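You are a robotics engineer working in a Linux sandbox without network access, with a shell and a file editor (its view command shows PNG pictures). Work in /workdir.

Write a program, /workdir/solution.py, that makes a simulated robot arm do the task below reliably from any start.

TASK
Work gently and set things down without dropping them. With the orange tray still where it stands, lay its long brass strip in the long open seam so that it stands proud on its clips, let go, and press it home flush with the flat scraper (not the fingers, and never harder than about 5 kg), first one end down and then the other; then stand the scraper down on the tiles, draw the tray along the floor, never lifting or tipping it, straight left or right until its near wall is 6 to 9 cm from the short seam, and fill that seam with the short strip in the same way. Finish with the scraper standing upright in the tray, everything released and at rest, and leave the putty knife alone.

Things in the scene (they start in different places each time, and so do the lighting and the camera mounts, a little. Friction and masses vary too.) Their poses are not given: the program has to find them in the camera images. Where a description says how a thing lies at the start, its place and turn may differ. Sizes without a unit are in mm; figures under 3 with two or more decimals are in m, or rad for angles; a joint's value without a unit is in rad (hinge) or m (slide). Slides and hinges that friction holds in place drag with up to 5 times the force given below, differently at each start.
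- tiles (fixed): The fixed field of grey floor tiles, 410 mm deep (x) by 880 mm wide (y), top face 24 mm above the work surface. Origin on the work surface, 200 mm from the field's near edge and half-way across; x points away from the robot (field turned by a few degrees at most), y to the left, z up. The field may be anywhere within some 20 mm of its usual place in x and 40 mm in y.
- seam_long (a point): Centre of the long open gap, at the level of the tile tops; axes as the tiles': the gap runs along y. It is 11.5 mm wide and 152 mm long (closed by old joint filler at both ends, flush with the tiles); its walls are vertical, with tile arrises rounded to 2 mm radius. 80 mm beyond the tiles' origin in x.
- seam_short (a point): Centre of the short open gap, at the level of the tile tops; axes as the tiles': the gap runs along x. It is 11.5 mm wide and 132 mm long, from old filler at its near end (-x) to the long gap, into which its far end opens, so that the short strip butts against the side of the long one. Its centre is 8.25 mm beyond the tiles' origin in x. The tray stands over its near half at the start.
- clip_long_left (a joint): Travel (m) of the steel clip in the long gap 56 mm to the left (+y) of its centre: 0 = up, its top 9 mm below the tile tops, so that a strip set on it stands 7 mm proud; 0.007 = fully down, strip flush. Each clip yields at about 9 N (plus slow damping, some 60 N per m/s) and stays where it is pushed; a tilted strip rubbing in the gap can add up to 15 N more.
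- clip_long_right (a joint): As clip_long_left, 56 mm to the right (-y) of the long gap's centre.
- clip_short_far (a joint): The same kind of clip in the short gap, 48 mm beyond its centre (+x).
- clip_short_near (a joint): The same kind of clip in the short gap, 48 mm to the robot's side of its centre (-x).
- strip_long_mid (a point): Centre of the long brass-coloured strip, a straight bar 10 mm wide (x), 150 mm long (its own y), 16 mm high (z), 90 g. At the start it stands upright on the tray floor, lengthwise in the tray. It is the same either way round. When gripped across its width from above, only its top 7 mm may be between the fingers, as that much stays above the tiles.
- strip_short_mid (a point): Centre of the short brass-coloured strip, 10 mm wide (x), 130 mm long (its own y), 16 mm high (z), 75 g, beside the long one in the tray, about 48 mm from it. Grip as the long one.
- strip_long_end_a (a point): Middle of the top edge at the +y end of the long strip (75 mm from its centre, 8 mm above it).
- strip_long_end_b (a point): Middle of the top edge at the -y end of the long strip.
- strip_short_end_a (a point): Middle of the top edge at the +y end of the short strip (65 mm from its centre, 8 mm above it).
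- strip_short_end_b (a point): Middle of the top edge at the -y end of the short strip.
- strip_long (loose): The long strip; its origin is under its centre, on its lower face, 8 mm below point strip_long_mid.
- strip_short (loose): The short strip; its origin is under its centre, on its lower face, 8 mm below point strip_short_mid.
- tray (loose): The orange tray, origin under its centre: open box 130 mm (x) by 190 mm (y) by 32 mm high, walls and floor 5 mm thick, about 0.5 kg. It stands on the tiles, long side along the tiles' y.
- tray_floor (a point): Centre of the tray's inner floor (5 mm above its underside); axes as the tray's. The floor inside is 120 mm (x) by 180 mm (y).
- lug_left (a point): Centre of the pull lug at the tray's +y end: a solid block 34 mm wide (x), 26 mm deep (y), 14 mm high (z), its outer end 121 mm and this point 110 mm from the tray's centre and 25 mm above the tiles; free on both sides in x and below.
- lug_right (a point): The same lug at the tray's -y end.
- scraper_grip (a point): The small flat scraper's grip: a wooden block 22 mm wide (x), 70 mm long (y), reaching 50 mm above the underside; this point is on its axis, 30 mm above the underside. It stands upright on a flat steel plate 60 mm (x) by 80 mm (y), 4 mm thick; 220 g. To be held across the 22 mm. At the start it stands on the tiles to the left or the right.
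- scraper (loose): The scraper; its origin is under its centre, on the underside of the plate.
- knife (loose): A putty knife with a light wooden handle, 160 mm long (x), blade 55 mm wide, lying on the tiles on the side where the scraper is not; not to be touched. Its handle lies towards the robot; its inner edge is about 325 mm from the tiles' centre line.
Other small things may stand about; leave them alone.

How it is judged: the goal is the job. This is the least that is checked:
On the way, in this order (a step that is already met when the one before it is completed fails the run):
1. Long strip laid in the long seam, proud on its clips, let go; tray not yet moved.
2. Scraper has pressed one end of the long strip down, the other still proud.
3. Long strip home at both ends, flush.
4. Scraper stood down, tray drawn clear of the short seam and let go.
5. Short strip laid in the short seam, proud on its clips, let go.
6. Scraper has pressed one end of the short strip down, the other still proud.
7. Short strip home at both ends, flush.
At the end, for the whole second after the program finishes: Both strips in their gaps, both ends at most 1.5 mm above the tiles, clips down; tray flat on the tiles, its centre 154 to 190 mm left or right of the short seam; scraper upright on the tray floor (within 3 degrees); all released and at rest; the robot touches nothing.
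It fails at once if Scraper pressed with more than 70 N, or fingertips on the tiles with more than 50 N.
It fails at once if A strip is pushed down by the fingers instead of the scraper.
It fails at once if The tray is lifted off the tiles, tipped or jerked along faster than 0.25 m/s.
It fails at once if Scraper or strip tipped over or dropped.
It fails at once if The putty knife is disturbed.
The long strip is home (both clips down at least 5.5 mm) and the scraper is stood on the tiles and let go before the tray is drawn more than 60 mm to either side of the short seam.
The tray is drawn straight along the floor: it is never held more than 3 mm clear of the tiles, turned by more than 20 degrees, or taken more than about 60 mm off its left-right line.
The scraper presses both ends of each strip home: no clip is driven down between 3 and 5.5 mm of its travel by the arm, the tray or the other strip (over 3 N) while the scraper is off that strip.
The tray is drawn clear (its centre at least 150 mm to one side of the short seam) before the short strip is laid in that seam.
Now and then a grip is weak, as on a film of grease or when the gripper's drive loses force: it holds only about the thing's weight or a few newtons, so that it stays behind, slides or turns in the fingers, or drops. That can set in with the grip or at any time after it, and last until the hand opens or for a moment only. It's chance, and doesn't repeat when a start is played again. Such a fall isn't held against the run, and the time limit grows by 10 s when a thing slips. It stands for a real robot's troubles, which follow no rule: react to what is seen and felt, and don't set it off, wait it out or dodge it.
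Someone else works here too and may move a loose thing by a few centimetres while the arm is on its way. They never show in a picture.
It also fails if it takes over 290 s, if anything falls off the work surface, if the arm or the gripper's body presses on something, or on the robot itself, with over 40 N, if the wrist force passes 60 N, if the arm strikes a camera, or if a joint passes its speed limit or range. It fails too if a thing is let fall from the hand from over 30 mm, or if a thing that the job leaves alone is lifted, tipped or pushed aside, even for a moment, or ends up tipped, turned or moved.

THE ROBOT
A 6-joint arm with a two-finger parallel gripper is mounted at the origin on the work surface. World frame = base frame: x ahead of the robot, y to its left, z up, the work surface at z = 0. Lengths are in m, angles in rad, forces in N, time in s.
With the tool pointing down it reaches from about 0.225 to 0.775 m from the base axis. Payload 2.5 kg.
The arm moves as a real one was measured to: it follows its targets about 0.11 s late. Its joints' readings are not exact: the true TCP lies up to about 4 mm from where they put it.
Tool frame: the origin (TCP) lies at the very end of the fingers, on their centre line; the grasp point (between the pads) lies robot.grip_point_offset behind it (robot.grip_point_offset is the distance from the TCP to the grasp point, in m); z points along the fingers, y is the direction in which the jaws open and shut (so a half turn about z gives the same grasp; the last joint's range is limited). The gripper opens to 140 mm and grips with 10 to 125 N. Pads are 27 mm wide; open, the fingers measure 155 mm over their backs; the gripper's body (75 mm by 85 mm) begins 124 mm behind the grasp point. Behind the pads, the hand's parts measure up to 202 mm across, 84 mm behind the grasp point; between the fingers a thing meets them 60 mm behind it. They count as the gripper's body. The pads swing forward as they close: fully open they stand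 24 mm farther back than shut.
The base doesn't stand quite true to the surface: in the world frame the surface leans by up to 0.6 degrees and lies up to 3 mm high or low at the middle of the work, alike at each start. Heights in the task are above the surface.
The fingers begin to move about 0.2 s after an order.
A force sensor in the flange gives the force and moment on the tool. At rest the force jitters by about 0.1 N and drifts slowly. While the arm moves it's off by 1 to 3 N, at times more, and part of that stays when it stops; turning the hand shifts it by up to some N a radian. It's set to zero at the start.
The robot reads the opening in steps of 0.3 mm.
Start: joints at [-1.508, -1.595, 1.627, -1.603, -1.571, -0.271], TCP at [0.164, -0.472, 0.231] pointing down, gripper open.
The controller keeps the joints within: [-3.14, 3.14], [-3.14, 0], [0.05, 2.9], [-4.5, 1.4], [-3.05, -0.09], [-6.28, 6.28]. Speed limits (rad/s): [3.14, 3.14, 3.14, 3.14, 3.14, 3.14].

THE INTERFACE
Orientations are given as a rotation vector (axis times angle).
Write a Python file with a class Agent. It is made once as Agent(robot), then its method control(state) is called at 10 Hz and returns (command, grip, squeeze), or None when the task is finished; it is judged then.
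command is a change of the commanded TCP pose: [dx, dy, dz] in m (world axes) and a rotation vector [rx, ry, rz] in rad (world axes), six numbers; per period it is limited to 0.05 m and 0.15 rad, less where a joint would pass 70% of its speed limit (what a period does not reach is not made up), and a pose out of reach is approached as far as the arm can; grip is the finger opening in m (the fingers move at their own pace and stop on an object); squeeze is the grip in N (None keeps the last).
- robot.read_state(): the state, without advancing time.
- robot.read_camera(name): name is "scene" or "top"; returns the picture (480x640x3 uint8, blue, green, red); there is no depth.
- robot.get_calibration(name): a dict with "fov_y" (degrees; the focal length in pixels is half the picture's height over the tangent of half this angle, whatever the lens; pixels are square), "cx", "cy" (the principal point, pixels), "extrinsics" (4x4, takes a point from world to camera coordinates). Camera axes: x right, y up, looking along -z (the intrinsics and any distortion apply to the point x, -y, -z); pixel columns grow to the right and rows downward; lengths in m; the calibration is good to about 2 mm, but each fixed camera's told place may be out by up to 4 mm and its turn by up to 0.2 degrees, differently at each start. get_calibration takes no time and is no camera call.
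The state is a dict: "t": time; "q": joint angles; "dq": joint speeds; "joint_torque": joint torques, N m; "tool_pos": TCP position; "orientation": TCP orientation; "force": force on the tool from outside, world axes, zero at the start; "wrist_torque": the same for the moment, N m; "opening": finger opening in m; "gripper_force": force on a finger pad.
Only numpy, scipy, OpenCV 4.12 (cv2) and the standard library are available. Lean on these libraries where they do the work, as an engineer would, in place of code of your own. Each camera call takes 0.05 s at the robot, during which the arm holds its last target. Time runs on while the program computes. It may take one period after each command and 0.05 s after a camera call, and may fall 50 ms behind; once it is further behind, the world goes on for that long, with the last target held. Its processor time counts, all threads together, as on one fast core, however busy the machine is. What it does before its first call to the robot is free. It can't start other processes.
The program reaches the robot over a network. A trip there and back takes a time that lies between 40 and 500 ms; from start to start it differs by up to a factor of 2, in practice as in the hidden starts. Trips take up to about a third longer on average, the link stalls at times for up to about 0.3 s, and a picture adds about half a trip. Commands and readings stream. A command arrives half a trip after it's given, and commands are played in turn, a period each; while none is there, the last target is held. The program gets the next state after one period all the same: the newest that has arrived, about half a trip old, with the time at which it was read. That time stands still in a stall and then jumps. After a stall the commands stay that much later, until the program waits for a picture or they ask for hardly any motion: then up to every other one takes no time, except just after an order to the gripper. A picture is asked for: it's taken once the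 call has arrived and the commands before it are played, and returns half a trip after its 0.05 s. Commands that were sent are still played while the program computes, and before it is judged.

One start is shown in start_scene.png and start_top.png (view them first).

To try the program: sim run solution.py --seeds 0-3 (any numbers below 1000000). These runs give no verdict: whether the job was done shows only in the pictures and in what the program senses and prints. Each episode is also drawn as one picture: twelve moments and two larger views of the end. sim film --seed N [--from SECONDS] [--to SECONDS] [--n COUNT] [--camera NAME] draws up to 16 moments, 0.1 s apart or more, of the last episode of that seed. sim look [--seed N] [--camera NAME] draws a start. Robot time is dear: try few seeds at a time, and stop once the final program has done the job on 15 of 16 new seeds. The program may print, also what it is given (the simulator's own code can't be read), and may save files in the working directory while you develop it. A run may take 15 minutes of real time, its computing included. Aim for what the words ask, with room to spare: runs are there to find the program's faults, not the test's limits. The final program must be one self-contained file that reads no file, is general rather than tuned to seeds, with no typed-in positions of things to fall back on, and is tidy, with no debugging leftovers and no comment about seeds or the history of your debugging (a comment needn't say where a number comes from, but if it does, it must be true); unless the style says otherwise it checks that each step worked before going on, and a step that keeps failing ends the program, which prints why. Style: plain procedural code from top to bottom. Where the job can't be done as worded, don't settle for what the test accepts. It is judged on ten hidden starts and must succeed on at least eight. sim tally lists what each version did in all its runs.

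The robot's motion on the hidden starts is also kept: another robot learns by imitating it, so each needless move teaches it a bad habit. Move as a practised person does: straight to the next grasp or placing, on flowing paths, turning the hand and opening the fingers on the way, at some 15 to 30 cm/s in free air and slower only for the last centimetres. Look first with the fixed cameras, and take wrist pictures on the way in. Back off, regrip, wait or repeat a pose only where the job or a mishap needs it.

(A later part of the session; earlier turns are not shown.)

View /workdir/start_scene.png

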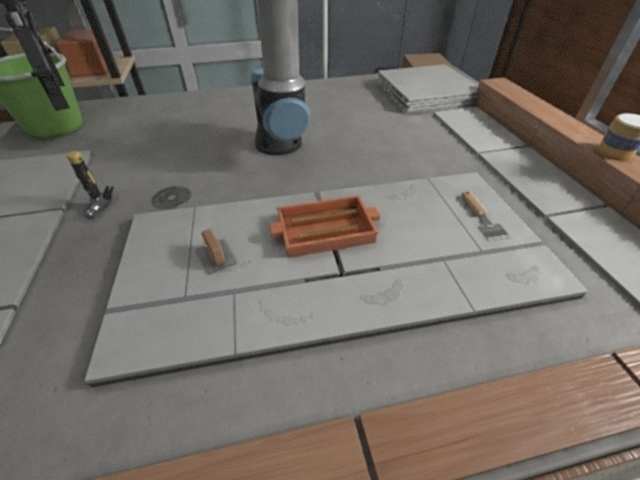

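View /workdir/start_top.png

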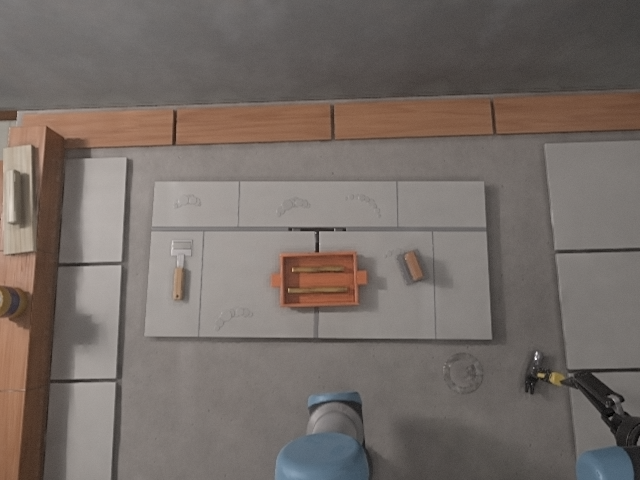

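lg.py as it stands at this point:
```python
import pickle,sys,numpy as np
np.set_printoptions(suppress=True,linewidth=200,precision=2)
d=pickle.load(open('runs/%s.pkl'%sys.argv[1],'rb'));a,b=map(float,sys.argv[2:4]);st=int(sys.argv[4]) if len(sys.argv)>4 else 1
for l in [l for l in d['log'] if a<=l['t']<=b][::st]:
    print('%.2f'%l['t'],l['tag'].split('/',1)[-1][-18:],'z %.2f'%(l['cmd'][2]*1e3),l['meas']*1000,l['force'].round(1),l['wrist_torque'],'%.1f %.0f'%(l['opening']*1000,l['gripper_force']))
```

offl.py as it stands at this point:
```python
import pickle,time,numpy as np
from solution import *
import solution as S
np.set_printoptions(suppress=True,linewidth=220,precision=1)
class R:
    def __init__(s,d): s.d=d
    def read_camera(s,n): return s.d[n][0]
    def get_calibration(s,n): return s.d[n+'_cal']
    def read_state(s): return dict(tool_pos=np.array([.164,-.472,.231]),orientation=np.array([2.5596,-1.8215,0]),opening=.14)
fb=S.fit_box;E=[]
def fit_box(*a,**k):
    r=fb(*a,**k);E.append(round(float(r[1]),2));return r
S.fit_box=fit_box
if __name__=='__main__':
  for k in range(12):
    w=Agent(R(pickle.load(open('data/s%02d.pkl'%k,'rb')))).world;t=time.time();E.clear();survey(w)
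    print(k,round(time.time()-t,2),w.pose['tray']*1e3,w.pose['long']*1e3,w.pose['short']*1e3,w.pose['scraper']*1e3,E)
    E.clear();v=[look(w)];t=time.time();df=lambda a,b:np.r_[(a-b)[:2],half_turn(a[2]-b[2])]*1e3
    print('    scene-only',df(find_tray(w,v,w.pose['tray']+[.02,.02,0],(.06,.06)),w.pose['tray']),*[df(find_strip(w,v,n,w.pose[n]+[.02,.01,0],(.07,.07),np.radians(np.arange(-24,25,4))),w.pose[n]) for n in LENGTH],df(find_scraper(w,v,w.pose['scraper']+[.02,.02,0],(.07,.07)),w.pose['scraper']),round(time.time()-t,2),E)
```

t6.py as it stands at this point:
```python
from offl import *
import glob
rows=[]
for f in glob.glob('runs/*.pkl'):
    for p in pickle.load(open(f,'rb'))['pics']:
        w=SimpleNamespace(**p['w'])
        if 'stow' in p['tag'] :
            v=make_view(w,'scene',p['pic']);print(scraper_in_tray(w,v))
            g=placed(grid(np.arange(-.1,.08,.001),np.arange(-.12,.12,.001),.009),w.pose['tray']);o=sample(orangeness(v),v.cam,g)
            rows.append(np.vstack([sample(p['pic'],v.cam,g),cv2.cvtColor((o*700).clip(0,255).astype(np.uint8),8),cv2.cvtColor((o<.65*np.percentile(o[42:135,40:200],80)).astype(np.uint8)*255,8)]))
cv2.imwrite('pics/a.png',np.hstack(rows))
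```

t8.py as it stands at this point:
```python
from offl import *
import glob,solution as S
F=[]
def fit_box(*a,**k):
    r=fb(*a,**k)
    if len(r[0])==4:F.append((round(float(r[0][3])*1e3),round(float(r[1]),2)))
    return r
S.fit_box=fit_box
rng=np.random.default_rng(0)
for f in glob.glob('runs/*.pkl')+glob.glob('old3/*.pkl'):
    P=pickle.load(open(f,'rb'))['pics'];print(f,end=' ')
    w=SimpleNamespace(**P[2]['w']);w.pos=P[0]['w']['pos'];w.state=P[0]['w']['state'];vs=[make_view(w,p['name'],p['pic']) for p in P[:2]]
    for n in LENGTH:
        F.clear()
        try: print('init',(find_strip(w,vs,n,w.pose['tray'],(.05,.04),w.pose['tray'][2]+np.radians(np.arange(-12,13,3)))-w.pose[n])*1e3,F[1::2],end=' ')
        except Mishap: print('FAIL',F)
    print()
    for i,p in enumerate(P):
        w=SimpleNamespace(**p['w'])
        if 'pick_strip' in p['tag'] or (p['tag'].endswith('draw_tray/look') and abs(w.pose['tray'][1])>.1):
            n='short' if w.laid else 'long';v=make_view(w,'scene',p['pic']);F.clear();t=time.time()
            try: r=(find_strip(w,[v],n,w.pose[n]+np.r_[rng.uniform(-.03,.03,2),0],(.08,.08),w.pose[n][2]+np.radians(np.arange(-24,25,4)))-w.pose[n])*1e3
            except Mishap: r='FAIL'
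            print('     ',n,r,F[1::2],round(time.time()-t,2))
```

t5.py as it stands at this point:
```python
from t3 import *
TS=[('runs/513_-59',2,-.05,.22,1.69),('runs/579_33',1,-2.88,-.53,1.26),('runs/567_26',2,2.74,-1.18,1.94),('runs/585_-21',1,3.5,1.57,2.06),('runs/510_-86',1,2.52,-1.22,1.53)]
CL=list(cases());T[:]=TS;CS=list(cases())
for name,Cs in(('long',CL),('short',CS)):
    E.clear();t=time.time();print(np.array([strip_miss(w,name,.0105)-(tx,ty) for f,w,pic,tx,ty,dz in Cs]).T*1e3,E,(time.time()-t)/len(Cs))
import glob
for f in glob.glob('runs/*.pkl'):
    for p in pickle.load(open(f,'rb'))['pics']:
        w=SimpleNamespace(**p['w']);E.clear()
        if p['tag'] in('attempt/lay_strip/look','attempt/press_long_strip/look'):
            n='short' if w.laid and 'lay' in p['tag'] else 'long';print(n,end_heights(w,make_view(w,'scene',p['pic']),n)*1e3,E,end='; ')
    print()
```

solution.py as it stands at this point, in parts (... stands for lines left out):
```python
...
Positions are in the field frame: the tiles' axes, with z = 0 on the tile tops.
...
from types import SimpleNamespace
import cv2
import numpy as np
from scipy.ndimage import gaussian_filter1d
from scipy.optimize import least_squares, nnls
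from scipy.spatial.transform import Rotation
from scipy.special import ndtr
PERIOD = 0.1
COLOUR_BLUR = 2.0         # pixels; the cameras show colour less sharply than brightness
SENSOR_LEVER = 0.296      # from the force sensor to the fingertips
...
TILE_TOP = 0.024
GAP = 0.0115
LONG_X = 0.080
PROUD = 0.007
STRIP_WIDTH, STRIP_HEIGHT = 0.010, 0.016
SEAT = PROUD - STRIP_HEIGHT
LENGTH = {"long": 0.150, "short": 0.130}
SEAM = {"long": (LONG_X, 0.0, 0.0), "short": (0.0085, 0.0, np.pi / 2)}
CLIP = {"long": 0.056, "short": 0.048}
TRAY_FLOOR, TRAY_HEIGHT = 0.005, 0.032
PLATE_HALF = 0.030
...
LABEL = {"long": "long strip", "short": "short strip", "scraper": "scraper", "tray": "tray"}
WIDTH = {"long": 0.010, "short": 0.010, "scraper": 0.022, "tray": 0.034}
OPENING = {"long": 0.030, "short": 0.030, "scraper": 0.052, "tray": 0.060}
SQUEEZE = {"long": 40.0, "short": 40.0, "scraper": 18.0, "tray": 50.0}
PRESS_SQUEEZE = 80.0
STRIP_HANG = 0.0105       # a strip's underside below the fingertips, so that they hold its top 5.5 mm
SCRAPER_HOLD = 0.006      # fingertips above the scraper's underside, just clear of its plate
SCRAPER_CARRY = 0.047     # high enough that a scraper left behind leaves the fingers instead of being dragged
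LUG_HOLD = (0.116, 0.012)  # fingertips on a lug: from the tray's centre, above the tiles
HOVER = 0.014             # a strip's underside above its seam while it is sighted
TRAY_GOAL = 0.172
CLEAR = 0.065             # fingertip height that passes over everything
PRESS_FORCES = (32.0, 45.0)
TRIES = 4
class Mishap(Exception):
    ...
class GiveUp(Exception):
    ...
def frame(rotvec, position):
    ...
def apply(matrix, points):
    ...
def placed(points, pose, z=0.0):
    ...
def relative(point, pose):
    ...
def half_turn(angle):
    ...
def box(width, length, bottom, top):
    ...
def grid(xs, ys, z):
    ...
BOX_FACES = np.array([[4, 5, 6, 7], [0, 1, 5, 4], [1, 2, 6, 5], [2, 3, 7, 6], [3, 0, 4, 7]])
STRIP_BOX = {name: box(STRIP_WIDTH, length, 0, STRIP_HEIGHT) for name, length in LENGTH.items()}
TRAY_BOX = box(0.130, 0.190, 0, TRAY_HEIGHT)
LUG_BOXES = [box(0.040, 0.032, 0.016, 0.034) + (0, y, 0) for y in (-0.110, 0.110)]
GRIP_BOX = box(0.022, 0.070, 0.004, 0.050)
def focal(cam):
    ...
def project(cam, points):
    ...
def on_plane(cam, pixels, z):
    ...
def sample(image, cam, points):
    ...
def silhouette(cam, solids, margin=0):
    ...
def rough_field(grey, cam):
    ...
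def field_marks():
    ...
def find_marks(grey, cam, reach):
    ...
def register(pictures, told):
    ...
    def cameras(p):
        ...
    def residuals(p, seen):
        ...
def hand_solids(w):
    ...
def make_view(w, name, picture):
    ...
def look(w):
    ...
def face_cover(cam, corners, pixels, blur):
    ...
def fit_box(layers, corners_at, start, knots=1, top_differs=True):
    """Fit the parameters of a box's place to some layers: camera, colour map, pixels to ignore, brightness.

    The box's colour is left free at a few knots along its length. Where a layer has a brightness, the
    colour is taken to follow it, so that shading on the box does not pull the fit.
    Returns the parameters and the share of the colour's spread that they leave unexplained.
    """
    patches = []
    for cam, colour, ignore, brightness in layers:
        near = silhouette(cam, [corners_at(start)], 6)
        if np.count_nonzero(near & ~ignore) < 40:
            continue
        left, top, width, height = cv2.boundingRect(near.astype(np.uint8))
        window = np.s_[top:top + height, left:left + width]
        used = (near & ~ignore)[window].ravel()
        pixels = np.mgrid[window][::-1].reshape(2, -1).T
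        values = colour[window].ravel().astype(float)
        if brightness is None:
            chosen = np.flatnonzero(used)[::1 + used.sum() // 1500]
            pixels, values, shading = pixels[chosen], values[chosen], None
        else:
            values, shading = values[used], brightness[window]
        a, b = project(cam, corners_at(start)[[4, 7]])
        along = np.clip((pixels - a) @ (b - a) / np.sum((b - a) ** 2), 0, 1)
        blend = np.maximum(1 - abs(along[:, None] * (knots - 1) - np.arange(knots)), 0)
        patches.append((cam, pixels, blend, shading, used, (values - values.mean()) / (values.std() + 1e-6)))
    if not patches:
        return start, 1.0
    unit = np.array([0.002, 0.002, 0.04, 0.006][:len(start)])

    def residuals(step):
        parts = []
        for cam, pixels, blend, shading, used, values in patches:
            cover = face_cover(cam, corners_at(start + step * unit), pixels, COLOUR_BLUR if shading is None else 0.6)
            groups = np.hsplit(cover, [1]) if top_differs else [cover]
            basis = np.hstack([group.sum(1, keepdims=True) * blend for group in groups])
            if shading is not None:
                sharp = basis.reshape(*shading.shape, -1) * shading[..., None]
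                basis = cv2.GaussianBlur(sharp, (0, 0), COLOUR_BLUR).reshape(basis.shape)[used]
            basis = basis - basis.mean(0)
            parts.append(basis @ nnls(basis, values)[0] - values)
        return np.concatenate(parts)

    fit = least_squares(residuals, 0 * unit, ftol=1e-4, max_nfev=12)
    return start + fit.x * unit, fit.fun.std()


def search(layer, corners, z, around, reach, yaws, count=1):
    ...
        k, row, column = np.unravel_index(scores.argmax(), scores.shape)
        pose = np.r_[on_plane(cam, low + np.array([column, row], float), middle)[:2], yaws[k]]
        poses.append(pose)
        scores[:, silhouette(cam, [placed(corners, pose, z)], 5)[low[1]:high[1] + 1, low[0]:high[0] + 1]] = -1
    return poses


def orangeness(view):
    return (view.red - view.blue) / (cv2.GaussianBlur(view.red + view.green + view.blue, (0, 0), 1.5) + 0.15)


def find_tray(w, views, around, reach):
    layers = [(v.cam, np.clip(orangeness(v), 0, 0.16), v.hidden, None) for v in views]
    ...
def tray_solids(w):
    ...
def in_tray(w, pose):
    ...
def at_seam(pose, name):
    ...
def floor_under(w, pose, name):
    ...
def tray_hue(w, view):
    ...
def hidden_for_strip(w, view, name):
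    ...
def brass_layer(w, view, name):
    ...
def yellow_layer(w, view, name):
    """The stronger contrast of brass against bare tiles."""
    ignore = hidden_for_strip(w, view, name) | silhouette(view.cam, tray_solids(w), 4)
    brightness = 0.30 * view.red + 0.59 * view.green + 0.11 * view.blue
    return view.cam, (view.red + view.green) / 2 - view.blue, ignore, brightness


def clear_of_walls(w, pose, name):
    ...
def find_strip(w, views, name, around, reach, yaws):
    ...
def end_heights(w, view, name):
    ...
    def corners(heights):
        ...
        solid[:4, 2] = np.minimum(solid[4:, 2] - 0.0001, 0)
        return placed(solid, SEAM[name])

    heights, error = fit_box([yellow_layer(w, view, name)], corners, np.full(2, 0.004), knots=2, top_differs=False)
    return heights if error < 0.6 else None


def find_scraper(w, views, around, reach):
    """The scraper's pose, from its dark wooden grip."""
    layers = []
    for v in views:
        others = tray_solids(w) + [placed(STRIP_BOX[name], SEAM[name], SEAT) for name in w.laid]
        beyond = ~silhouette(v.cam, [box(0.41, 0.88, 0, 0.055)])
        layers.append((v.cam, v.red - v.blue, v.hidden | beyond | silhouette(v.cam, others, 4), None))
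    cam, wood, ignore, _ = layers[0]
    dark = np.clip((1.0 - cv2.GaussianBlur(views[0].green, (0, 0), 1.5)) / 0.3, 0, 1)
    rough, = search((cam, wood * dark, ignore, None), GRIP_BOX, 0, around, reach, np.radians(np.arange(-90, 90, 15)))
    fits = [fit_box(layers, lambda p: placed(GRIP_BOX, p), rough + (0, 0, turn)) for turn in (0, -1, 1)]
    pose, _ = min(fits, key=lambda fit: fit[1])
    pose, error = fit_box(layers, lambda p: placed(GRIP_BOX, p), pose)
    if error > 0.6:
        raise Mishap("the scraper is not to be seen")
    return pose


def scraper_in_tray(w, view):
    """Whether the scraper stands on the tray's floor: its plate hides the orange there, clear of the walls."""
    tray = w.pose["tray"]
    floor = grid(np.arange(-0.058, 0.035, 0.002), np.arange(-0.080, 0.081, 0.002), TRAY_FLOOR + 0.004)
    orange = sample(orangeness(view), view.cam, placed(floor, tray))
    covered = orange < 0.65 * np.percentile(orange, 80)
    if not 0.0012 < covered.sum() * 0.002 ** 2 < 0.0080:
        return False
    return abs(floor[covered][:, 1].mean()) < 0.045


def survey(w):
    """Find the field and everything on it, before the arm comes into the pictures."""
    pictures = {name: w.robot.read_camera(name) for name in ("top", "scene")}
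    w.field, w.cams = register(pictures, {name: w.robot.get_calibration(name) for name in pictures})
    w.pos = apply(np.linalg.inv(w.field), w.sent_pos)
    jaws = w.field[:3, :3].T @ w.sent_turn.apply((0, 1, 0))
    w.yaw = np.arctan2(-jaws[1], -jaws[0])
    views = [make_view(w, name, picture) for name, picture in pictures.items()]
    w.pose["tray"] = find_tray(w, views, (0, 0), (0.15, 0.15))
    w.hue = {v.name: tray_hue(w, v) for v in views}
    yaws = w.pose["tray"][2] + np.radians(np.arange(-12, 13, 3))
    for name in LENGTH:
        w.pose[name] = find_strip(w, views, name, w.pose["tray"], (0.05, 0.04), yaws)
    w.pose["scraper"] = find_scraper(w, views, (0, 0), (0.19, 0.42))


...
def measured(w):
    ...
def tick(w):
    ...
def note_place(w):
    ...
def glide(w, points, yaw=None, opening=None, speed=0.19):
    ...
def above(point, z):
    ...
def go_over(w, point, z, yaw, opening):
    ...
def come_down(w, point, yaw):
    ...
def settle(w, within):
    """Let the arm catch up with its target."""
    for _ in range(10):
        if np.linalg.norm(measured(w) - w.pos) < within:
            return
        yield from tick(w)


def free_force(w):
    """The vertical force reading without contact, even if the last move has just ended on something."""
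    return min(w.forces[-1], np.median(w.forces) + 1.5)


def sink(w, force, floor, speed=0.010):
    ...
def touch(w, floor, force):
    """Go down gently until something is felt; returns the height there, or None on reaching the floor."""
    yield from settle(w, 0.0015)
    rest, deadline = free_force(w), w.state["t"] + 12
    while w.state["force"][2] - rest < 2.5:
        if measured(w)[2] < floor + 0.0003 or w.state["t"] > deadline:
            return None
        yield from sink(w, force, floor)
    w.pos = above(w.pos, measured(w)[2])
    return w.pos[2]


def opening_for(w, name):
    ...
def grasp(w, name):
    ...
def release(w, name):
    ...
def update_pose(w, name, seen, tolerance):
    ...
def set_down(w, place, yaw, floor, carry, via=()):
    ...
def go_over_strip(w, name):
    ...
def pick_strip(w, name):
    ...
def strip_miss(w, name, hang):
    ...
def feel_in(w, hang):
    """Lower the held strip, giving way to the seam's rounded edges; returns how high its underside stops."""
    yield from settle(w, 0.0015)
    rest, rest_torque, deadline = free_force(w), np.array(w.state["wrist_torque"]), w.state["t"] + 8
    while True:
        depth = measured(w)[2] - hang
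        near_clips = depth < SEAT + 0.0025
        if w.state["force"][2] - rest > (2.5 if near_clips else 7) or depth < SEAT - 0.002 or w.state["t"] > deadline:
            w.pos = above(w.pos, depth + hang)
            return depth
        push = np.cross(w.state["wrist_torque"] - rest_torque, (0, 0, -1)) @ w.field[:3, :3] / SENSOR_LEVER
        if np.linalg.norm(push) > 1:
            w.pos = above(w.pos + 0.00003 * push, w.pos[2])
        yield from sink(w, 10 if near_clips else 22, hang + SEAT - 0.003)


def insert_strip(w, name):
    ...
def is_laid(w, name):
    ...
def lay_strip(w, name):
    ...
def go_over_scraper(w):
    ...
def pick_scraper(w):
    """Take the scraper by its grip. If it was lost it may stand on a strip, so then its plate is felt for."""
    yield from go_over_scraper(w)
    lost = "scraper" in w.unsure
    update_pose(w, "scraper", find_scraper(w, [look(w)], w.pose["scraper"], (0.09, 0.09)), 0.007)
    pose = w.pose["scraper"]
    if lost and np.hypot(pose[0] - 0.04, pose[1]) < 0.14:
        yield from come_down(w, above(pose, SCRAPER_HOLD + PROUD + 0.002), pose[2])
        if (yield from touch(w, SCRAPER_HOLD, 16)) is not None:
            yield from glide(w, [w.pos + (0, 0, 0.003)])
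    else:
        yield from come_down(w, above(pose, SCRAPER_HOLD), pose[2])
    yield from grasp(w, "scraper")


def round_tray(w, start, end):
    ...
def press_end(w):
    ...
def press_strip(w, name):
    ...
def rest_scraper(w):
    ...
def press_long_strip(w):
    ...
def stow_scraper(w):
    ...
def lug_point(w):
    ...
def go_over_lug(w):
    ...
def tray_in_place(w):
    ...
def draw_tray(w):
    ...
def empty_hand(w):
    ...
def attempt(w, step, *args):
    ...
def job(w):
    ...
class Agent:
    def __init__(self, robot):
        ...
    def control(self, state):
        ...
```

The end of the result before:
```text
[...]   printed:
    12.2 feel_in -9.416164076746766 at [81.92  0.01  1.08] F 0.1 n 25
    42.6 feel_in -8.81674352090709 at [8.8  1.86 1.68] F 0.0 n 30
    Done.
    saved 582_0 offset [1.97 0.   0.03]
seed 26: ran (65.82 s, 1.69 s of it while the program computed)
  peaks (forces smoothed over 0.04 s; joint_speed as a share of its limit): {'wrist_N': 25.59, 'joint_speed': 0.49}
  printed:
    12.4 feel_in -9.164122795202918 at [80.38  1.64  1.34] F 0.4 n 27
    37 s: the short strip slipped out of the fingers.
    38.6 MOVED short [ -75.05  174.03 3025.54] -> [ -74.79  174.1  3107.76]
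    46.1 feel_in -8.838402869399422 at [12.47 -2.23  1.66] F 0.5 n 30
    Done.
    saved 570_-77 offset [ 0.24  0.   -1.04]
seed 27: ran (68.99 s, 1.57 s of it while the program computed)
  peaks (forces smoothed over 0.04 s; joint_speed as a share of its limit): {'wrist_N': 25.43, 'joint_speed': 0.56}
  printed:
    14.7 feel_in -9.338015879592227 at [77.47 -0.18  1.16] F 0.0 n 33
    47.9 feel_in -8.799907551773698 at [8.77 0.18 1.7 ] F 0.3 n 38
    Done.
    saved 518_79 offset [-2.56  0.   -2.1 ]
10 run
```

```bash
cd /workdir; ls runs; sim film --seed 19 --from 13.5 --to 17.8 --n 9; python3 lg.py 540_-64 6.3 14 3;  python3 lg.py 540_-64 14 21 8
```

```text
514_-30.pkl
518_79.pkl
527_-15.pkl
540_-64.pkl
547_78.pkl
570_-77.pkl
581_74.pkl
582_0.pkl
583_42.pkl
588_29.pkl
picture: /workdir/pics/part_1_19.png
6.30 k_strip/touch/sink z 3.93 [-77.48  14.13   4.98] [-0.2 -0.3  0.1] [-0.02  0.02 -0.02] 29.8 0
6.60 k_strip/touch/sink z 2.90 [-77.47  14.13   3.95] [ 0.2 -0.5  0.1] [-0.01  0.02 -0.02] 29.8 0
6.90 k_strip/touch/sink z 1.86 [-77.47  14.13   2.91] [-0.  -0.4  0. ] [-0.02  0.02 -0.01] 29.8 0
7.20 k_strip/touch/sink z 0.83 [-77.47  14.13   1.88] [ 0.5 -0.9  0.4] [ 0.01  0.02 -0.02] 29.8 0
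7.39 k_strip/touch/sink z 0.17 [-77.47  14.12   1.21] [ 1.1 -0.9  0.3] [-0.01  0.04 -0.04] 29.8 0
7.79 k_strip/touch/sink z -0.86 [-77.48  14.13   0.19] [ 1.1 -0.5  0.8] [ 0.01  0.03 -0.05] 29.8 0
8.10 p/pick_strip/glide z 15.50 [-77.23  14.05   4.98] [-4.3  1.4 14.7] [ 0.66  1.91 -0.03] 30.2 7
8.39 p/pick_strip/grasp z 15.50 [-77.41  14.1   13.72] [ 0.8 -0.7  0.1] [-0.03  0.04 -0.01] 29.8 0
8.70 p/pick_strip/grasp z 15.50 [-77.27  14.09  15.69] [ 1.  -0.5  2.6] [ 0.02  0.   -0.04] 7.1 42
9.00 lay_strip/glide z 38.53 [-77.32  14.11  15.72] [ 1.4 -0.5 -0.4] [-0.05 -0.07 -0.02] 7.1 41
9.30 lay_strip/glide z 50.50 [-76.93  14.17  33.  ] [ 0.1 -0.5 -0.4] [ 0.01  0.17 -0.04] 5.8 42
9.60 lay_strip/glide z 50.50 [-45.86  11.23  50.46] [ 0.5 -0.4 -1.1] [ 0.01  0.15 -0.02] 5.8 42
9.89 lay_strip/glide z 44.95 [18.5   5.4  50.73] [ 1.6 -0.3 -2.6] [-0.01 -0.01 -0.04] 5.8 42
10.20 lay_strip/glide z 24.50 [72.09  0.64 47.19] [ 1.9 -1.4  0. ] [-0.05 -0.13 -0.02] 5.8 42
10.50 nsert_strip/settle z 24.50 [79.78  0.04 26.41] [ 0.5 -1.4 -1.7] [-0.    0.03 -0.05] 5.8 42
11.11 insert_strip/glide z 13.83 [79.77  0.03 23.98] [ 1.2 -0.7  0.1] [-0.01  0.02 -0.05] 5.8 42
11.41 p/g/feel_in/settle z 12.00 [75.3   0.93 14.3 ] [ 0.5  0.8 13.3] [ 0.24  0.1  -0.02] 5.8 44
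11.71 p/g/feel_in/settle z 12.00 [75.56  0.91 14.08] [-0.2  0.9 21.9] [ 0.44  0.45 -0.03] 5.8 45
12.00 p/g/feel_in/settle z 12.00 [75.57  0.91 14.09] [-0.1  1.  21.9] [ 0.45  0.45 -0.04] 5.8 45
12.31 rip/g/feel_in/sink z 12.00 [75.57  0.91 14.09] [ 0.2  1.1 22.3] [ 0.45  0.45 -0.02] 5.8 45
12.61 rip/g/feel_in/sink z 12.00 [75.56  0.91 14.08] [ 0.3  1.  22. ] [ 0.45  0.45 -0.02] 5.8 45
12.90 rip/g/feel_in/sink z 12.00 [75.57  0.91 14.09] [ 0.1  1.1 21.6] [ 0.45  0.45 -0.02] 5.8 45
13.21 rip/g/feel_in/sink z 12.00 [75.56  0.91 14.08] [ 0.1  1.2 22.1] [ 0.45  0.46 -0.02] 5.8 45
13.51 rip/g/feel_in/sink z 12.00 [75.57  0.91 14.09] [ 0.2  1.  21.9] [ 0.44  0.45 -0.02] 5.8 45
13.81 rip/g/feel_in/sink z 12.00 [75.57  0.91 14.09] [-0.3  1.3 21.8] [ 0.44  0.45 -0.02] 5.8 45
14.01 rip/g/feel_in/sink z 12.00 [75.57  0.91 14.09] [-0.2  1.1 22.1] [ 0.44  0.46 -0.02] 5.8 45
14.81 rip/g/feel_in/sink z 12.00 [75.57  0.91 14.09] [ 0.   1.  22.1] [ 0.44  0.45 -0.02] 5.8 45
15.60 rip/g/feel_in/sink z 12.00 [75.57  0.91 14.09] [ 0.1  0.9 21.8] [ 0.45  0.45 -0.03] 5.8 45
16.40 rip/g/feel_in/sink z 12.00 [75.57  0.91 14.09] [-0.   1.1 22.3] [ 0.44  0.45 -0.03] 5.8 45
17.20 rip/g/feel_in/sink z 12.00 [75.57  0.91 14.09] [-0.2  1.2 22. ] [ 0.45  0.45 -0.02] 5.8 45
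18.01 rip/g/feel_in/sink z 12.00 [75.57  0.91 14.09] [ 0.3  1.  21.9] [ 0.44  0.44 -0.03] 5.8 45
18.80 rip/g/feel_in/sink z 12.00 [75.57  0.91 14.09] [-0.   1.3 22.2] [ 0.44  0.44 -0.03] 5.8 45
19.61 rip/g/feel_in/sink z 12.00 [75.57  0.91 14.09] [ 0.   1.  21.9] [ 0.45  0.44 -0.02] 5.8 45
20.40 insert_strip/glide z 16.14 [75.57  0.91 14.09] [ 0.2  1.1 22.3] [ 0.45  0.46 -0.03] 5.8 45
```

View /workdir/pics/part_1_19.png

```bash
cd /workdir; cat > t9.py <<'E'
from offl import *
d=pickle.load(open('runs/547_78.pkl','rb'));rows=[]
for p in [d['pics'][i] for i in(0,1,3,-1)]:
    w=SimpleNamespace(**d['pics'][-1]['w']);w.pos=p['w']['pos'];w.state=p['w']['state'];w.yaw=p['w']['yaw'];v=make_view(w,p['name'],p['pic'])
    E.clear();s=find_scraper(w,[v],w.pose['scraper'],(.09,.09));print(p['tag'],s*1e3,E)
    u,vv=project(v.cam,[*w.pose['scraper'][:2],0.03]).astype(int);im=p['pic'].copy()
    for q in project(v.cam,placed(GRIP_BOX,s)): im[round(q[1]),round(q[0])]=(0,255,0)
    im[v.hidden,0]=160
    rows.append(cv2.resize(im[vv-50:vv+50,max(u-45,0):max(u-45,0)+90],None,fx=5,fy=5,interpolation=cv2.INTER_CUBIC))
cv2.imwrite('pics/a.png',np.hstack(rows))
E
python3 t9.py
```

View /workdir/pics/a.png

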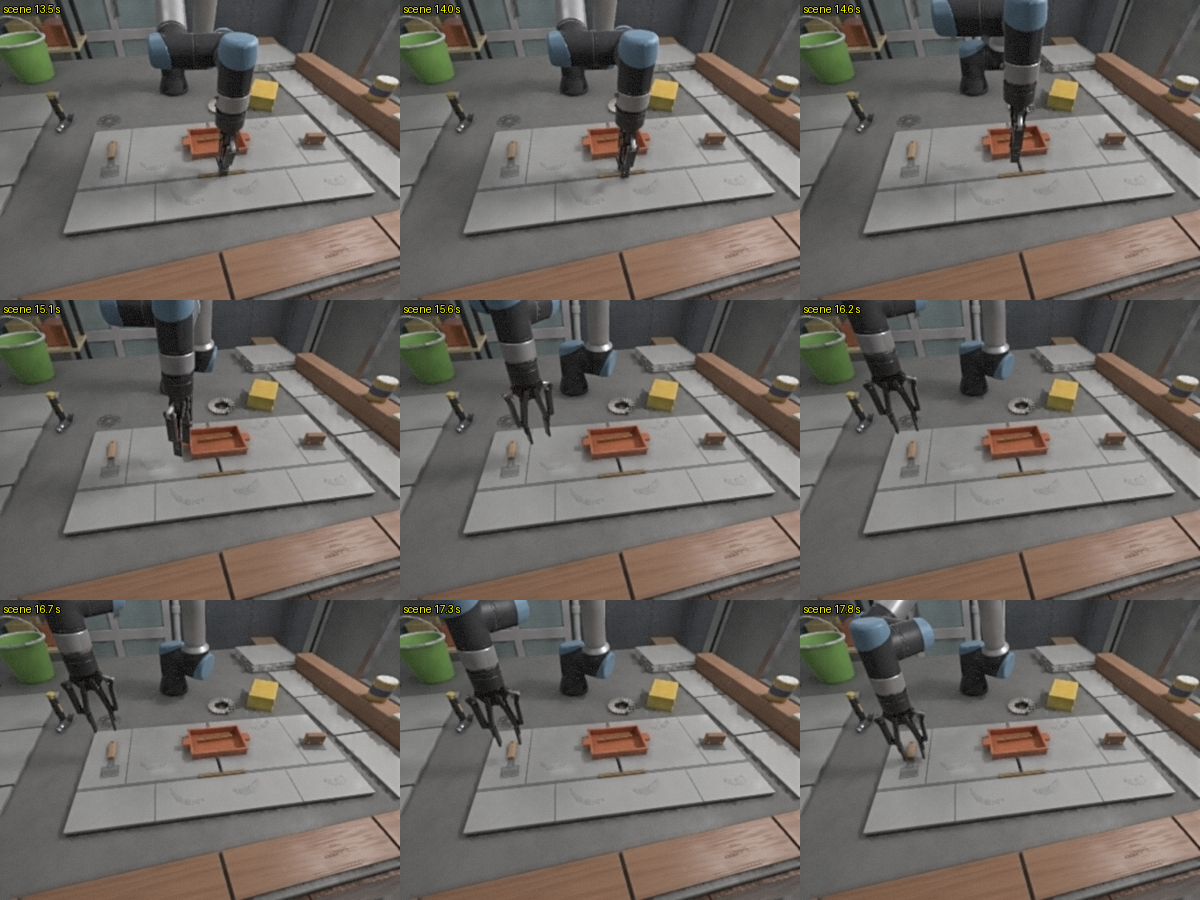

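```text
survey [  -80.2  -348.2 -1531.8] [0.23, 0.11, 0.17, 0.23]
survey [  -32.1  -339.7 -1512.2] [0.19, 0.45, 0.17, 0.2]
attempt/lay_strip/insert_strip/strip_miss/look [  -32.6  -339.9 -1509.1] [0.2, 0.44, 0.18, 0.21]
attempt/lay_strip/is_laid/look [  -32.4  -339.7 -1510.2] [0.21, 0.44, 0.19, 0.21]
```

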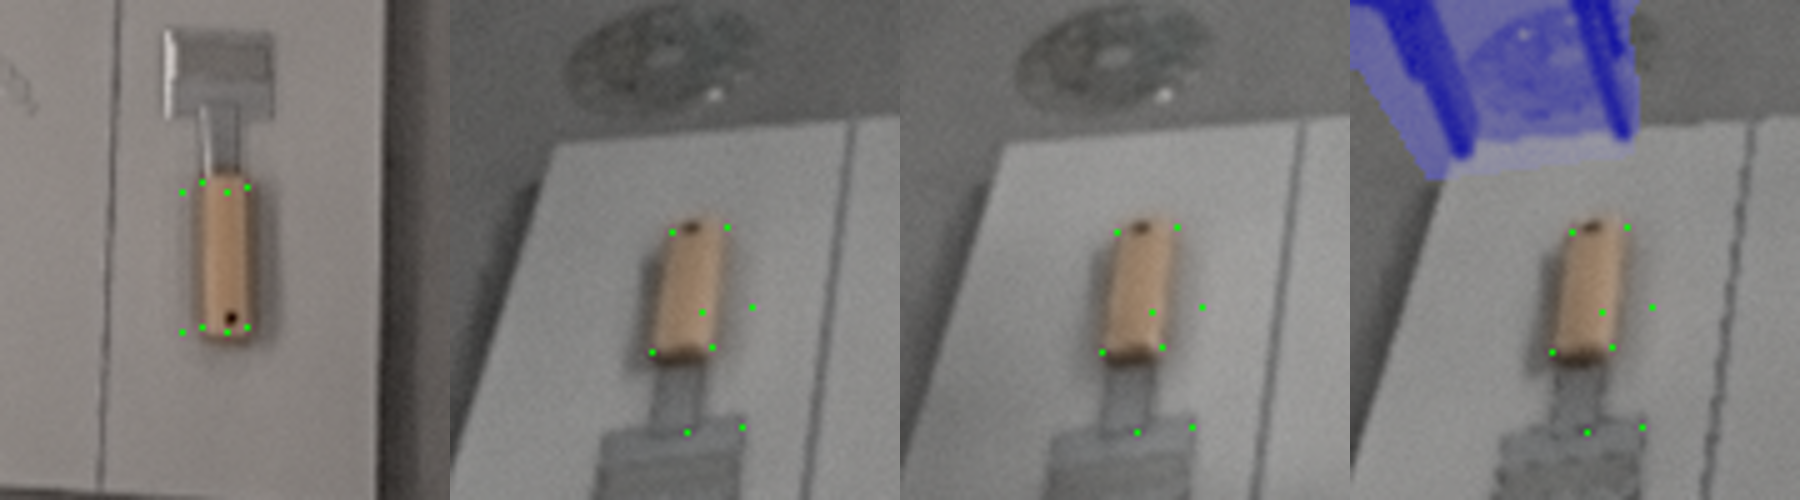

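```bash
cd /workdir; python3 - <<'E'
s=open('solution.py').read()
def rep(a,b):
    global s
    assert s.count(a)==1,(s.count(a),a); s=s.replace(a,b)
def between(a,b,new):
    global s
    i=s.index(a);j=s.index(b,i);s=s[:i]+new+s[j:]
between("def find_scraper","def scraper_in_tray",'''def find_scraper(w, views, places, reach):
    """The scraper's pose, from its wooden grip, near one of some places.

    The knife's handle is wooden too, but it lies low and so does not fit the grip's shape in both cameras.
    """
    layers = []
    for v in views:
        others = tray_solids(w) + [placed(STRIP_BOX[name], SEAM[name], SEAT) for name in w.laid]
        beyond = ~silhouette(v.cam, [box(0.41, 0.88, 0, 0.055)])
        layers.append((v.cam, v.red - v.blue, v.hidden | beyond | silhouette(v.cam, others, 4), brightness(v)))

    def fit(start):
        return fit_box(layers, lambda p: placed(GRIP_BOX, p), start, top_differs=False)

    fits = []
    for place in places:
        rough, = search(layers[0], GRIP_BOX, 0, place, reach, np.radians(np.arange(-90, 90, 15)))
        pose, _ = min((fit(rough + (0, 0, turn)) for turn in (0, -1, 1)), key=lambda f: f[1])
        fits.append(fit(pose))
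    pose, error = min(fits, key=lambda f: f[1])
    if error > 0.6:
        raise Mishap("the scraper is not to be seen")
    return pose


''')
rep("find_scraper(w, views, (0, 0), (0.19, 0.42))","find_scraper(w, views, [(0, -0.28), (0, 0.28)], (0.19, 0.15))")
rep('find_scraper(w, [look(w)], w.pose["scraper"], (0.09','find_scraper(w, [look(w)], [w.pose["scraper"]], (0.09')
rep("    brightness = 0.30 * view.red + 0.59 * view.green + 0.11 * view.blue\n","")
rep("view.blue, ignore, brightness\n","view.blue, ignore, brightness(view)\n")
rep("def orangeness","def brightness(view):\n    return 0.30 * view.red + 0.59 * view.green + 0.11 * view.blue\n\n\ndef orangeness")
rep("for cam, colour, ignore, brightness in layers","for cam, colour, ignore, light in layers")
rep("if brightness is None","if light is None");rep("values[used], brightness[window]","values[used], light[window]")
between("def free_force","def sink",'''def arrive(w):
    """Let the arm all but catch up, unless it meets something first; returns the vertical force in free air."""
    free = np.median(w.forces)
    for _ in range(10):
        if np.linalg.norm(measured(w) - w.pos) < 0.0015 or w.state["force"][2] > free + 5:
            break
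        yield from tick(w)
    return min(w.state["force"][2], free + 1.5)


''')
rep('''    yield from settle(w, 0.0015)
    rest, deadline = free_force(w), w.state["t"] + 12
''','''    rest = yield from arrive(w)
    deadline = w.state["t"] + 12
''')
rep('''    yield from settle(w, 0.0015)
    rest, rest_torque, deadline = free_force(w), np''','''    rest = yield from arrive(w)
    rest_torque, deadline = np''')
rep('''    yield from settle(w, 0.0015)
    rest, met, track = free_force(w), None, []
    deadline = w.state["t"] + 12
''','''    rest = yield from arrive(w)
    met, track, deadline = None, [], w.state["t"] + 12
''')
open('solution.py','w').write(s)
E
cat > t10.py <<'E'
from offl import *
import glob
seen=set();df=lambda a,b:np.r_[(a-b)[:2],half_turn(a[2]-b[2])]*1e3
for f in glob.glob('runs/*.pkl')+glob.glob('old4/*.pkl')+glob.glob('old3/*.pkl')+glob.glob('old2/*.pkl'):
    if f.split('/')[1] in seen: continue
    seen.add(f.split('/')[1]);P=pickle.load(open(f,'rb'))['pics']
    w=SimpleNamespace(**P[2]['w']);w.pos=P[0]['w']['pos'];w.state=P[0]['w']['state'];vs=[make_view(w,p['name'],p['pic']) for p in P[:2]]
    E.clear();t=time.time();s=find_scraper(w,vs,[(0,-.28),(0,.28)],(.19,.15));print(f[5:-4],s*1e3,E[3],E[7],round(time.time()-t,2),end=' | ')
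    for p in P:
        w=SimpleNamespace(**p['w'])
        if p['tag'].endswith(('is_laid/look','lay_strip/look')) and np.linalg.norm(w.pos[:2]-w.pose['scraper'][:2])<.01:
            ref=w.pose['scraper'] if w.laid else s;E.clear();t=time.time()
            try: print(df(find_scraper(w,[make_view(w,'scene',p['pic'])],[ref+(.02,.02,0)],(.09,.09)),ref),E[-1],round(time.time()-t,2),end=' ')
            except Mishap: print('FAIL',E)
    print()
E
python3 t10.py
```

```text
581_74 [   92.8  -318.3 -1159.2] 0.28 0.73 0.63 | [-4.6 -2.1 12.2] 0.18 0.23 [  -2.9    0.7 -100.9] 0.35 0.23 
582_0 [ -139.6  -327.  -1607.6] 0.2 0.69 0.58 | [ 1.2  0.8 18.9] 0.17 0.17 [ -2.9  -2.5 -69. ] 0.18 0.21 
583_42 [  -88.8  -297.7 -1561.3] 0.28 0.71 0.52 | [-3.6  0.2 22.4] 0.28 0.17 [  -3.4   -2.9 -139.7] 0.29 0.2 
527_-15 [  -8.6  305.9 -691.6] 0.65 0.3 0.62 | [ 1.9 -1.3 -5.7] 0.32 0.17 [-5.   2.5 22.8] 0.2 0.2 
514_-30 [107.6 269.4 584.9] 0.68 0.27 0.6 | [-0.   1.3 36.2] 0.23 0.2 [-3.4  0.2 46.4] 0.19 0.18 
588_29 [   5.6 -361.5 1373.1] 0.31 0.7 0.59 | [-2.3  0.3 72.9] 0.24 0.22 [ -3.    2.2 -90.4] 0.39 0.2 
518_79 [ 50.3 293.3 551.7] 0.54 0.39 0.63 | [-1.   0.7 16.8] 0.44 0.2 [ -4.5   0.3 -22. ] 0.13 0.17 
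547_78 [ -14.   359.  -104.1] 0.56 0.32 0.6 | [  1.9  -1.7 104.3] 0.27 0.15 
540_-64 [ -25.2  331.7 1128.8] 0.69 0.24 0.63 | [  1.6  -1.3 -18.6] 0.23 0.16 [-4.8  1.  47.5] 0.21 0.22 
570_-77 [-35.8 248.8 477.1] 0.62 0.22 0.65 | [-0.4  0.9 31.1] 0.21 0.14 [-1.7  2.1 30.4] 0.23 0.22 
571_82 [ -28.4  250.2 1112.6] 0.52 0.31 0.59 | [  1.   -0.4 -14.9] 0.29 0.16 [-6.5  0.8  1.1] 0.13 0.19 
524_61 [ 101.6 -338.6 1353.1] 0.29 0.71 0.65 | [-2.6  0.1 35.8] 0.28 0.22 [  -1.     1.5 -100.9] 0.34 0.19 
571_-20 [ -47.2 -355.2 -771.8] 0.29 0.68 0.62 | [-0.4 -0.3 -2.9] 0.26 0.22 [ -0.6   3.2 -86.5] 0.32 0.18 
517_-53 [ -101.3   239.5 -1267.2] 0.67 0.28 0.63 | [  0.5  -0.6 -65.5] 0.25 0.13 [-5.  -0.9 54.6] 0.23 0.2 
568_29 [   82.4  -374.2 -1026.4] 0.24 0.73 0.68 | [-2.7 -2.  12.8] 0.21 0.25 [ -2.4   1.3 -77.1] 0.28 0.2 
590_13 [  -70.1   245.9 -1696.8] 0.64 0.27 0.64 | [  1.2  -0.8 -25. ] 0.26 0.16 [-4.  -0.6 28. ] 0.1 0.21 
551_28 [   59.6   338.1 -1304.5] 0.55 0.29 0.82 | [  1.3  -1.6 -59.4] 0.27 0.2 [-4.7  2.9 -8.3] 0.1 0.2 
585_-21 [-91.9 250.3 543.1] 0.62 0.25 0.67 | [ 2.1 -1.  41.4] 0.2 0.14 [-2.5  0.9 29.8] 0.21 0.21 
513_-59 [  -36.   -283.8 -1487.2] 0.27 0.65 0.59 | [ 3.1  1.7 25.7] 0.27 0.2 [ -3.4   0.6 -57.5] 0.21 0.17 
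579_33 [ -84.  -267.   -64.5] 0.29 0.68 0.72 | [  -0.8    0.2 -112.3] 0.29 0.26 [  -4.    -0.5 -121.2] 0.31 0.22 
510_-86 [-129.4  277.5 -588.8] 0.64 0.29 0.68 | [  1.7  -0.6 -12.4] 0.32 0.19 [-3.4 -1.3 54.9] 0.21 0.2 
567_26 [-123.8 -386.1  -60.5] 0.34 0.67 0.62 | [ -0.4   0.5 -74.3] 0.3 0.21 [  -1.2   -0.8 -110.1] 0.36 0.2 
556_-64 [   58.8  -244.5 -1050.8] 0.18 0.62 0.69 | 
586_31 [   72.4   258.6 -1598. ] 0.5 0.4 0.84 | 
535_-4 [ -79.9 -264.7 -742.9] 0.25 0.7 0.57 | 
524_-65 [   40.3   347.7 -1712.5] 0.64 0.29 0.68 |
```

```bash
cd /workdir; python3 - <<'E'
s=open('solution.py').read()
def rep(a,b):
    global s
    assert s.count(a)==1,(s.count(a),a); s=s.replace(a,b)
def between(a,b,new):
    global s
    i=s.index(a);j=s.index(b,i);s=s[:i]+new+s[j:]
between("def find_scraper","def scraper_in_tray",'''def find_scraper(w, views, around, reach):
    """The scraper's pose, from its wooden grip."""
    layers = []
    for v in views:
        others = tray_solids(w) + [placed(STRIP_BOX[name], SEAM[name], SEAT) for name in w.laid]
        beyond = ~silhouette(v.cam, [box(0.41, 0.88, 0, 0.055)])
        layers.append((v.cam, v.red - v.blue, v.hidden | beyond | silhouette(v.cam, others, 4), None))

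    def fit(start):
        return fit_box(layers, lambda p: placed(GRIP_BOX, p), start)

    rough, = search(layers[0], GRIP_BOX, 0, around, reach, np.radians(np.arange(-90, 90, 15)))
    pose, _ = min((fit(rough + (0, 0, turn)) for turn in (0, -1, 1)), key=lambda f: f[1])
    pose, error = fit(pose)
    if error > 0.6:
        raise Mishap("the scraper is not to be seen")
    return pose


def tell_scraper_from_knife(w, views):
    """Roughly where the scraper is. The knife's wooden handle, on the other side, can look much like it,
    but it lies low: taken for the tall grip, it appears in a different place to each camera."""
    sightings = []
    for side in (-1, 1):
        try:
            first = find_scraper(w, views[:1], (0, side * 0.28), (0.19, 0.15))
            second = find_scraper(w, views[1:], first, (0.06, 0.06))
            sightings.append((np.linalg.norm(first[:2] - second[:2]), first))
        except Mishap:
            continue
    if not sightings or min(s[0] for s in sightings) > 0.018:
        raise GiveUp("the scraper is not to be seen")
    return min(sightings, key=lambda s: s[0])[1]


''')
rep("find_scraper(w, views, [(0, -0.28), (0, 0.28)], (0.19, 0.15))","find_scraper(w, views, tell_scraper_from_knife(w, views), (0.02, 0.02))")
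rep('[w.pose["scraper"]], (0.09','w.pose["scraper"], (0.09')
open('solution.py','w').write(s)
t=open('t10.py').read()
t=t.replace("E.clear();t=time.time();s=find_scraper(w,vs,[(0,-.28),(0,.28)],(.19,.15));print(f[5:-4],s*1e3,E[3],E[7],","G.clear();t=time.time();s=S.find_scraper(w,vs,S.tell_scraper_from_knife(w,vs),(.02,.02));print(f[5:-4],s*1e3,[round(np.linalg.norm((G[i]-G[i+1])[:2])*1e3) for i in range(0,len(G)-2,2)],").replace("[ref+(.02,.02,0)]","ref+(.02,.02,0)")
t=t.replace("seen=set()","G=[]\ndef fs(*a):\n    G.append(find_scraper(*a));return G[-1]\nS.find_scraper=fs\nseen=set()")
open('t10.py','w').write(t)
E
python3 t10.py
```

```text
581_74 [   92.3  -316.9 -1154.4] [3, 49] 0.59 | [-4.2 -2.2  8.2] 0.15 0.1 [ -1.6  -0.4 -47.6] 0.26 0.11 
582_0 [ -139.4  -325.2 -1607.9] [2, 47] 0.57 | [-2.6 -1.  20. ] 0.24 0.12 [ -0.3  -2.1 -46.8] 0.26 0.11 
583_42 [  -88.6  -295.1 -1564.7] [3, 49] 0.57 | [-4.4 -0.4 12.6] 0.23 0.1 [ -2.9  -3.3 -87.5] 0.22 0.11 
527_-15 [  -9.7  306.9 -700.6] [48, 2] 0.52 | [ 0.8  0.1 21. ] 0.25 0.1 [-6.1  4.4 15.1] 0.15 0.11 
514_-30 [108.3 270.7 592.9] [48, 5] 0.53 | [-1.   3.1 24.5] 0.22 0.11 [-3.5  1.7 33.4] 0.21 0.09 
588_29 [   3.5 -359.6 1351.2] [2, 48] 0.58 | [ -3.6  -1.1 104.9] 0.29 0.11 [ -0.9   0.7 -62.8] 0.3 0.1 
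518_79 [ 50.5 293.8 551. ] [47, 4] 0.58 | [ 2.1 -1.4 22.6] 0.3 0.11 [ -4.    1.3 -20.4] 0.15 0.09 
547_78 [ -14.8  358.8 -139.3] [49, 2] 0.56 | [  2.4  -1.1 106.5] 0.26 0.1 
540_-64 [ -25.8  331.7 1150.3] [45, 3] 0.53 | [  0.6   0.1 -20.2] 0.2 0.09 [-3.1  4.1 18.1] 0.2 0.13 
570_-77 [-36.3 250.3 471.7] [44, 3] 0.58 | [-2.2  3.7 48.3] 0.26 0.11 [-0.9  4.5 11.6] 0.18 0.12 
571_82 [ -27.8  249.5 1135.7] [45, 4] 0.52 | [  1.9  -0.2 -20.7] 0.25 0.1 [-6.   1.5 11.9] 0.14 0.09 
524_61 [ 100.3 -336.7 1346.9] [2, 50] 0.61 | [-4.5 -1.2 60.5] 0.29 0.12 [ -1.6   1.5 -56.4] 0.26 0.09 
571_-20 [ -47.9 -353.7 -760.9] [3, 50] 0.59 | [ -1.1  -1.4 -14.2] 0.37 0.1 [  3.6   2.  -47.2] 0.27 0.11 
517_-53 [ -100.3   239.5 -1250.5] [50, 3] 0.6 | [  0.9   0.4 -44.7] 0.3 0.12 [-4.5  1.1 31.2] 0.21 0.11 
568_29 [   81.3  -373.3 -1026.1] [1, 50] 0.58 | [-3.6 -2.8  9.6] 0.2 0.11 [  0.9   0.9 -45.9] 0.27 0.1 
590_13 [  -69.6   246.7 -1688. ] [47, 3] 0.58 | [  0.3   0.4 -22.1] 0.29 0.11 [-4.9  0.9 23.4] 0.12 0.1 
551_28 [   60.5   337.5 -1297.6] [48, 4] 0.57 | [  0.2   1.5 -41.2] 0.3 0.11 [ -4.8   3.4 -16.4] 0.13 0.09 
585_-21 [-91.8 252.  551.2] [46, 5] 0.57 | [ 2.3 -0.1 40.8] 0.27 0.1 [-2.5  3.  24.5] 0.18 0.11 
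513_-59 [  -36.6  -282.5 -1492.3] [4, 52] 0.69 | [ 1.1 -0.  25.5] 0.3 0.1 [ -0.7   1.2 -45.1] 0.29 0.15 
579_33 [ -85.4 -265.8  -56.7] [4, 48] 0.57 | [  1.9   0.5 -65.4] 0.26 0.1 [ -2.6  -1.2 -72.6] 0.22 0.09 
510_-86 [-129.4  279.1 -593.5] [49, 3] 0.58 | [-0.2  0.8 -5.8] 0.25 0.13 [-5.3 -0.7 56.4] 0.27 0.13 
567_26 [-123.9 -384.   -43.3] [1, 51] 0.59 | [ -0.6  -0.  -32.1] 0.34 0.11 [  0.1  -1.5 -58.6] 0.26 0.1 
556_-64 [   57.9  -243.9 -1045.9] [2, 44] 0.58 | 
586_31 [   71.6   258.9 -1534.3] [43, 3] 0.57 | 
535_-4 [ -82.1 -263.4 -703.1] [4, 48] 0.57 | 
524_-65 [   39.3   347.6 -1650.7] [50, 3] 0.55 |
```

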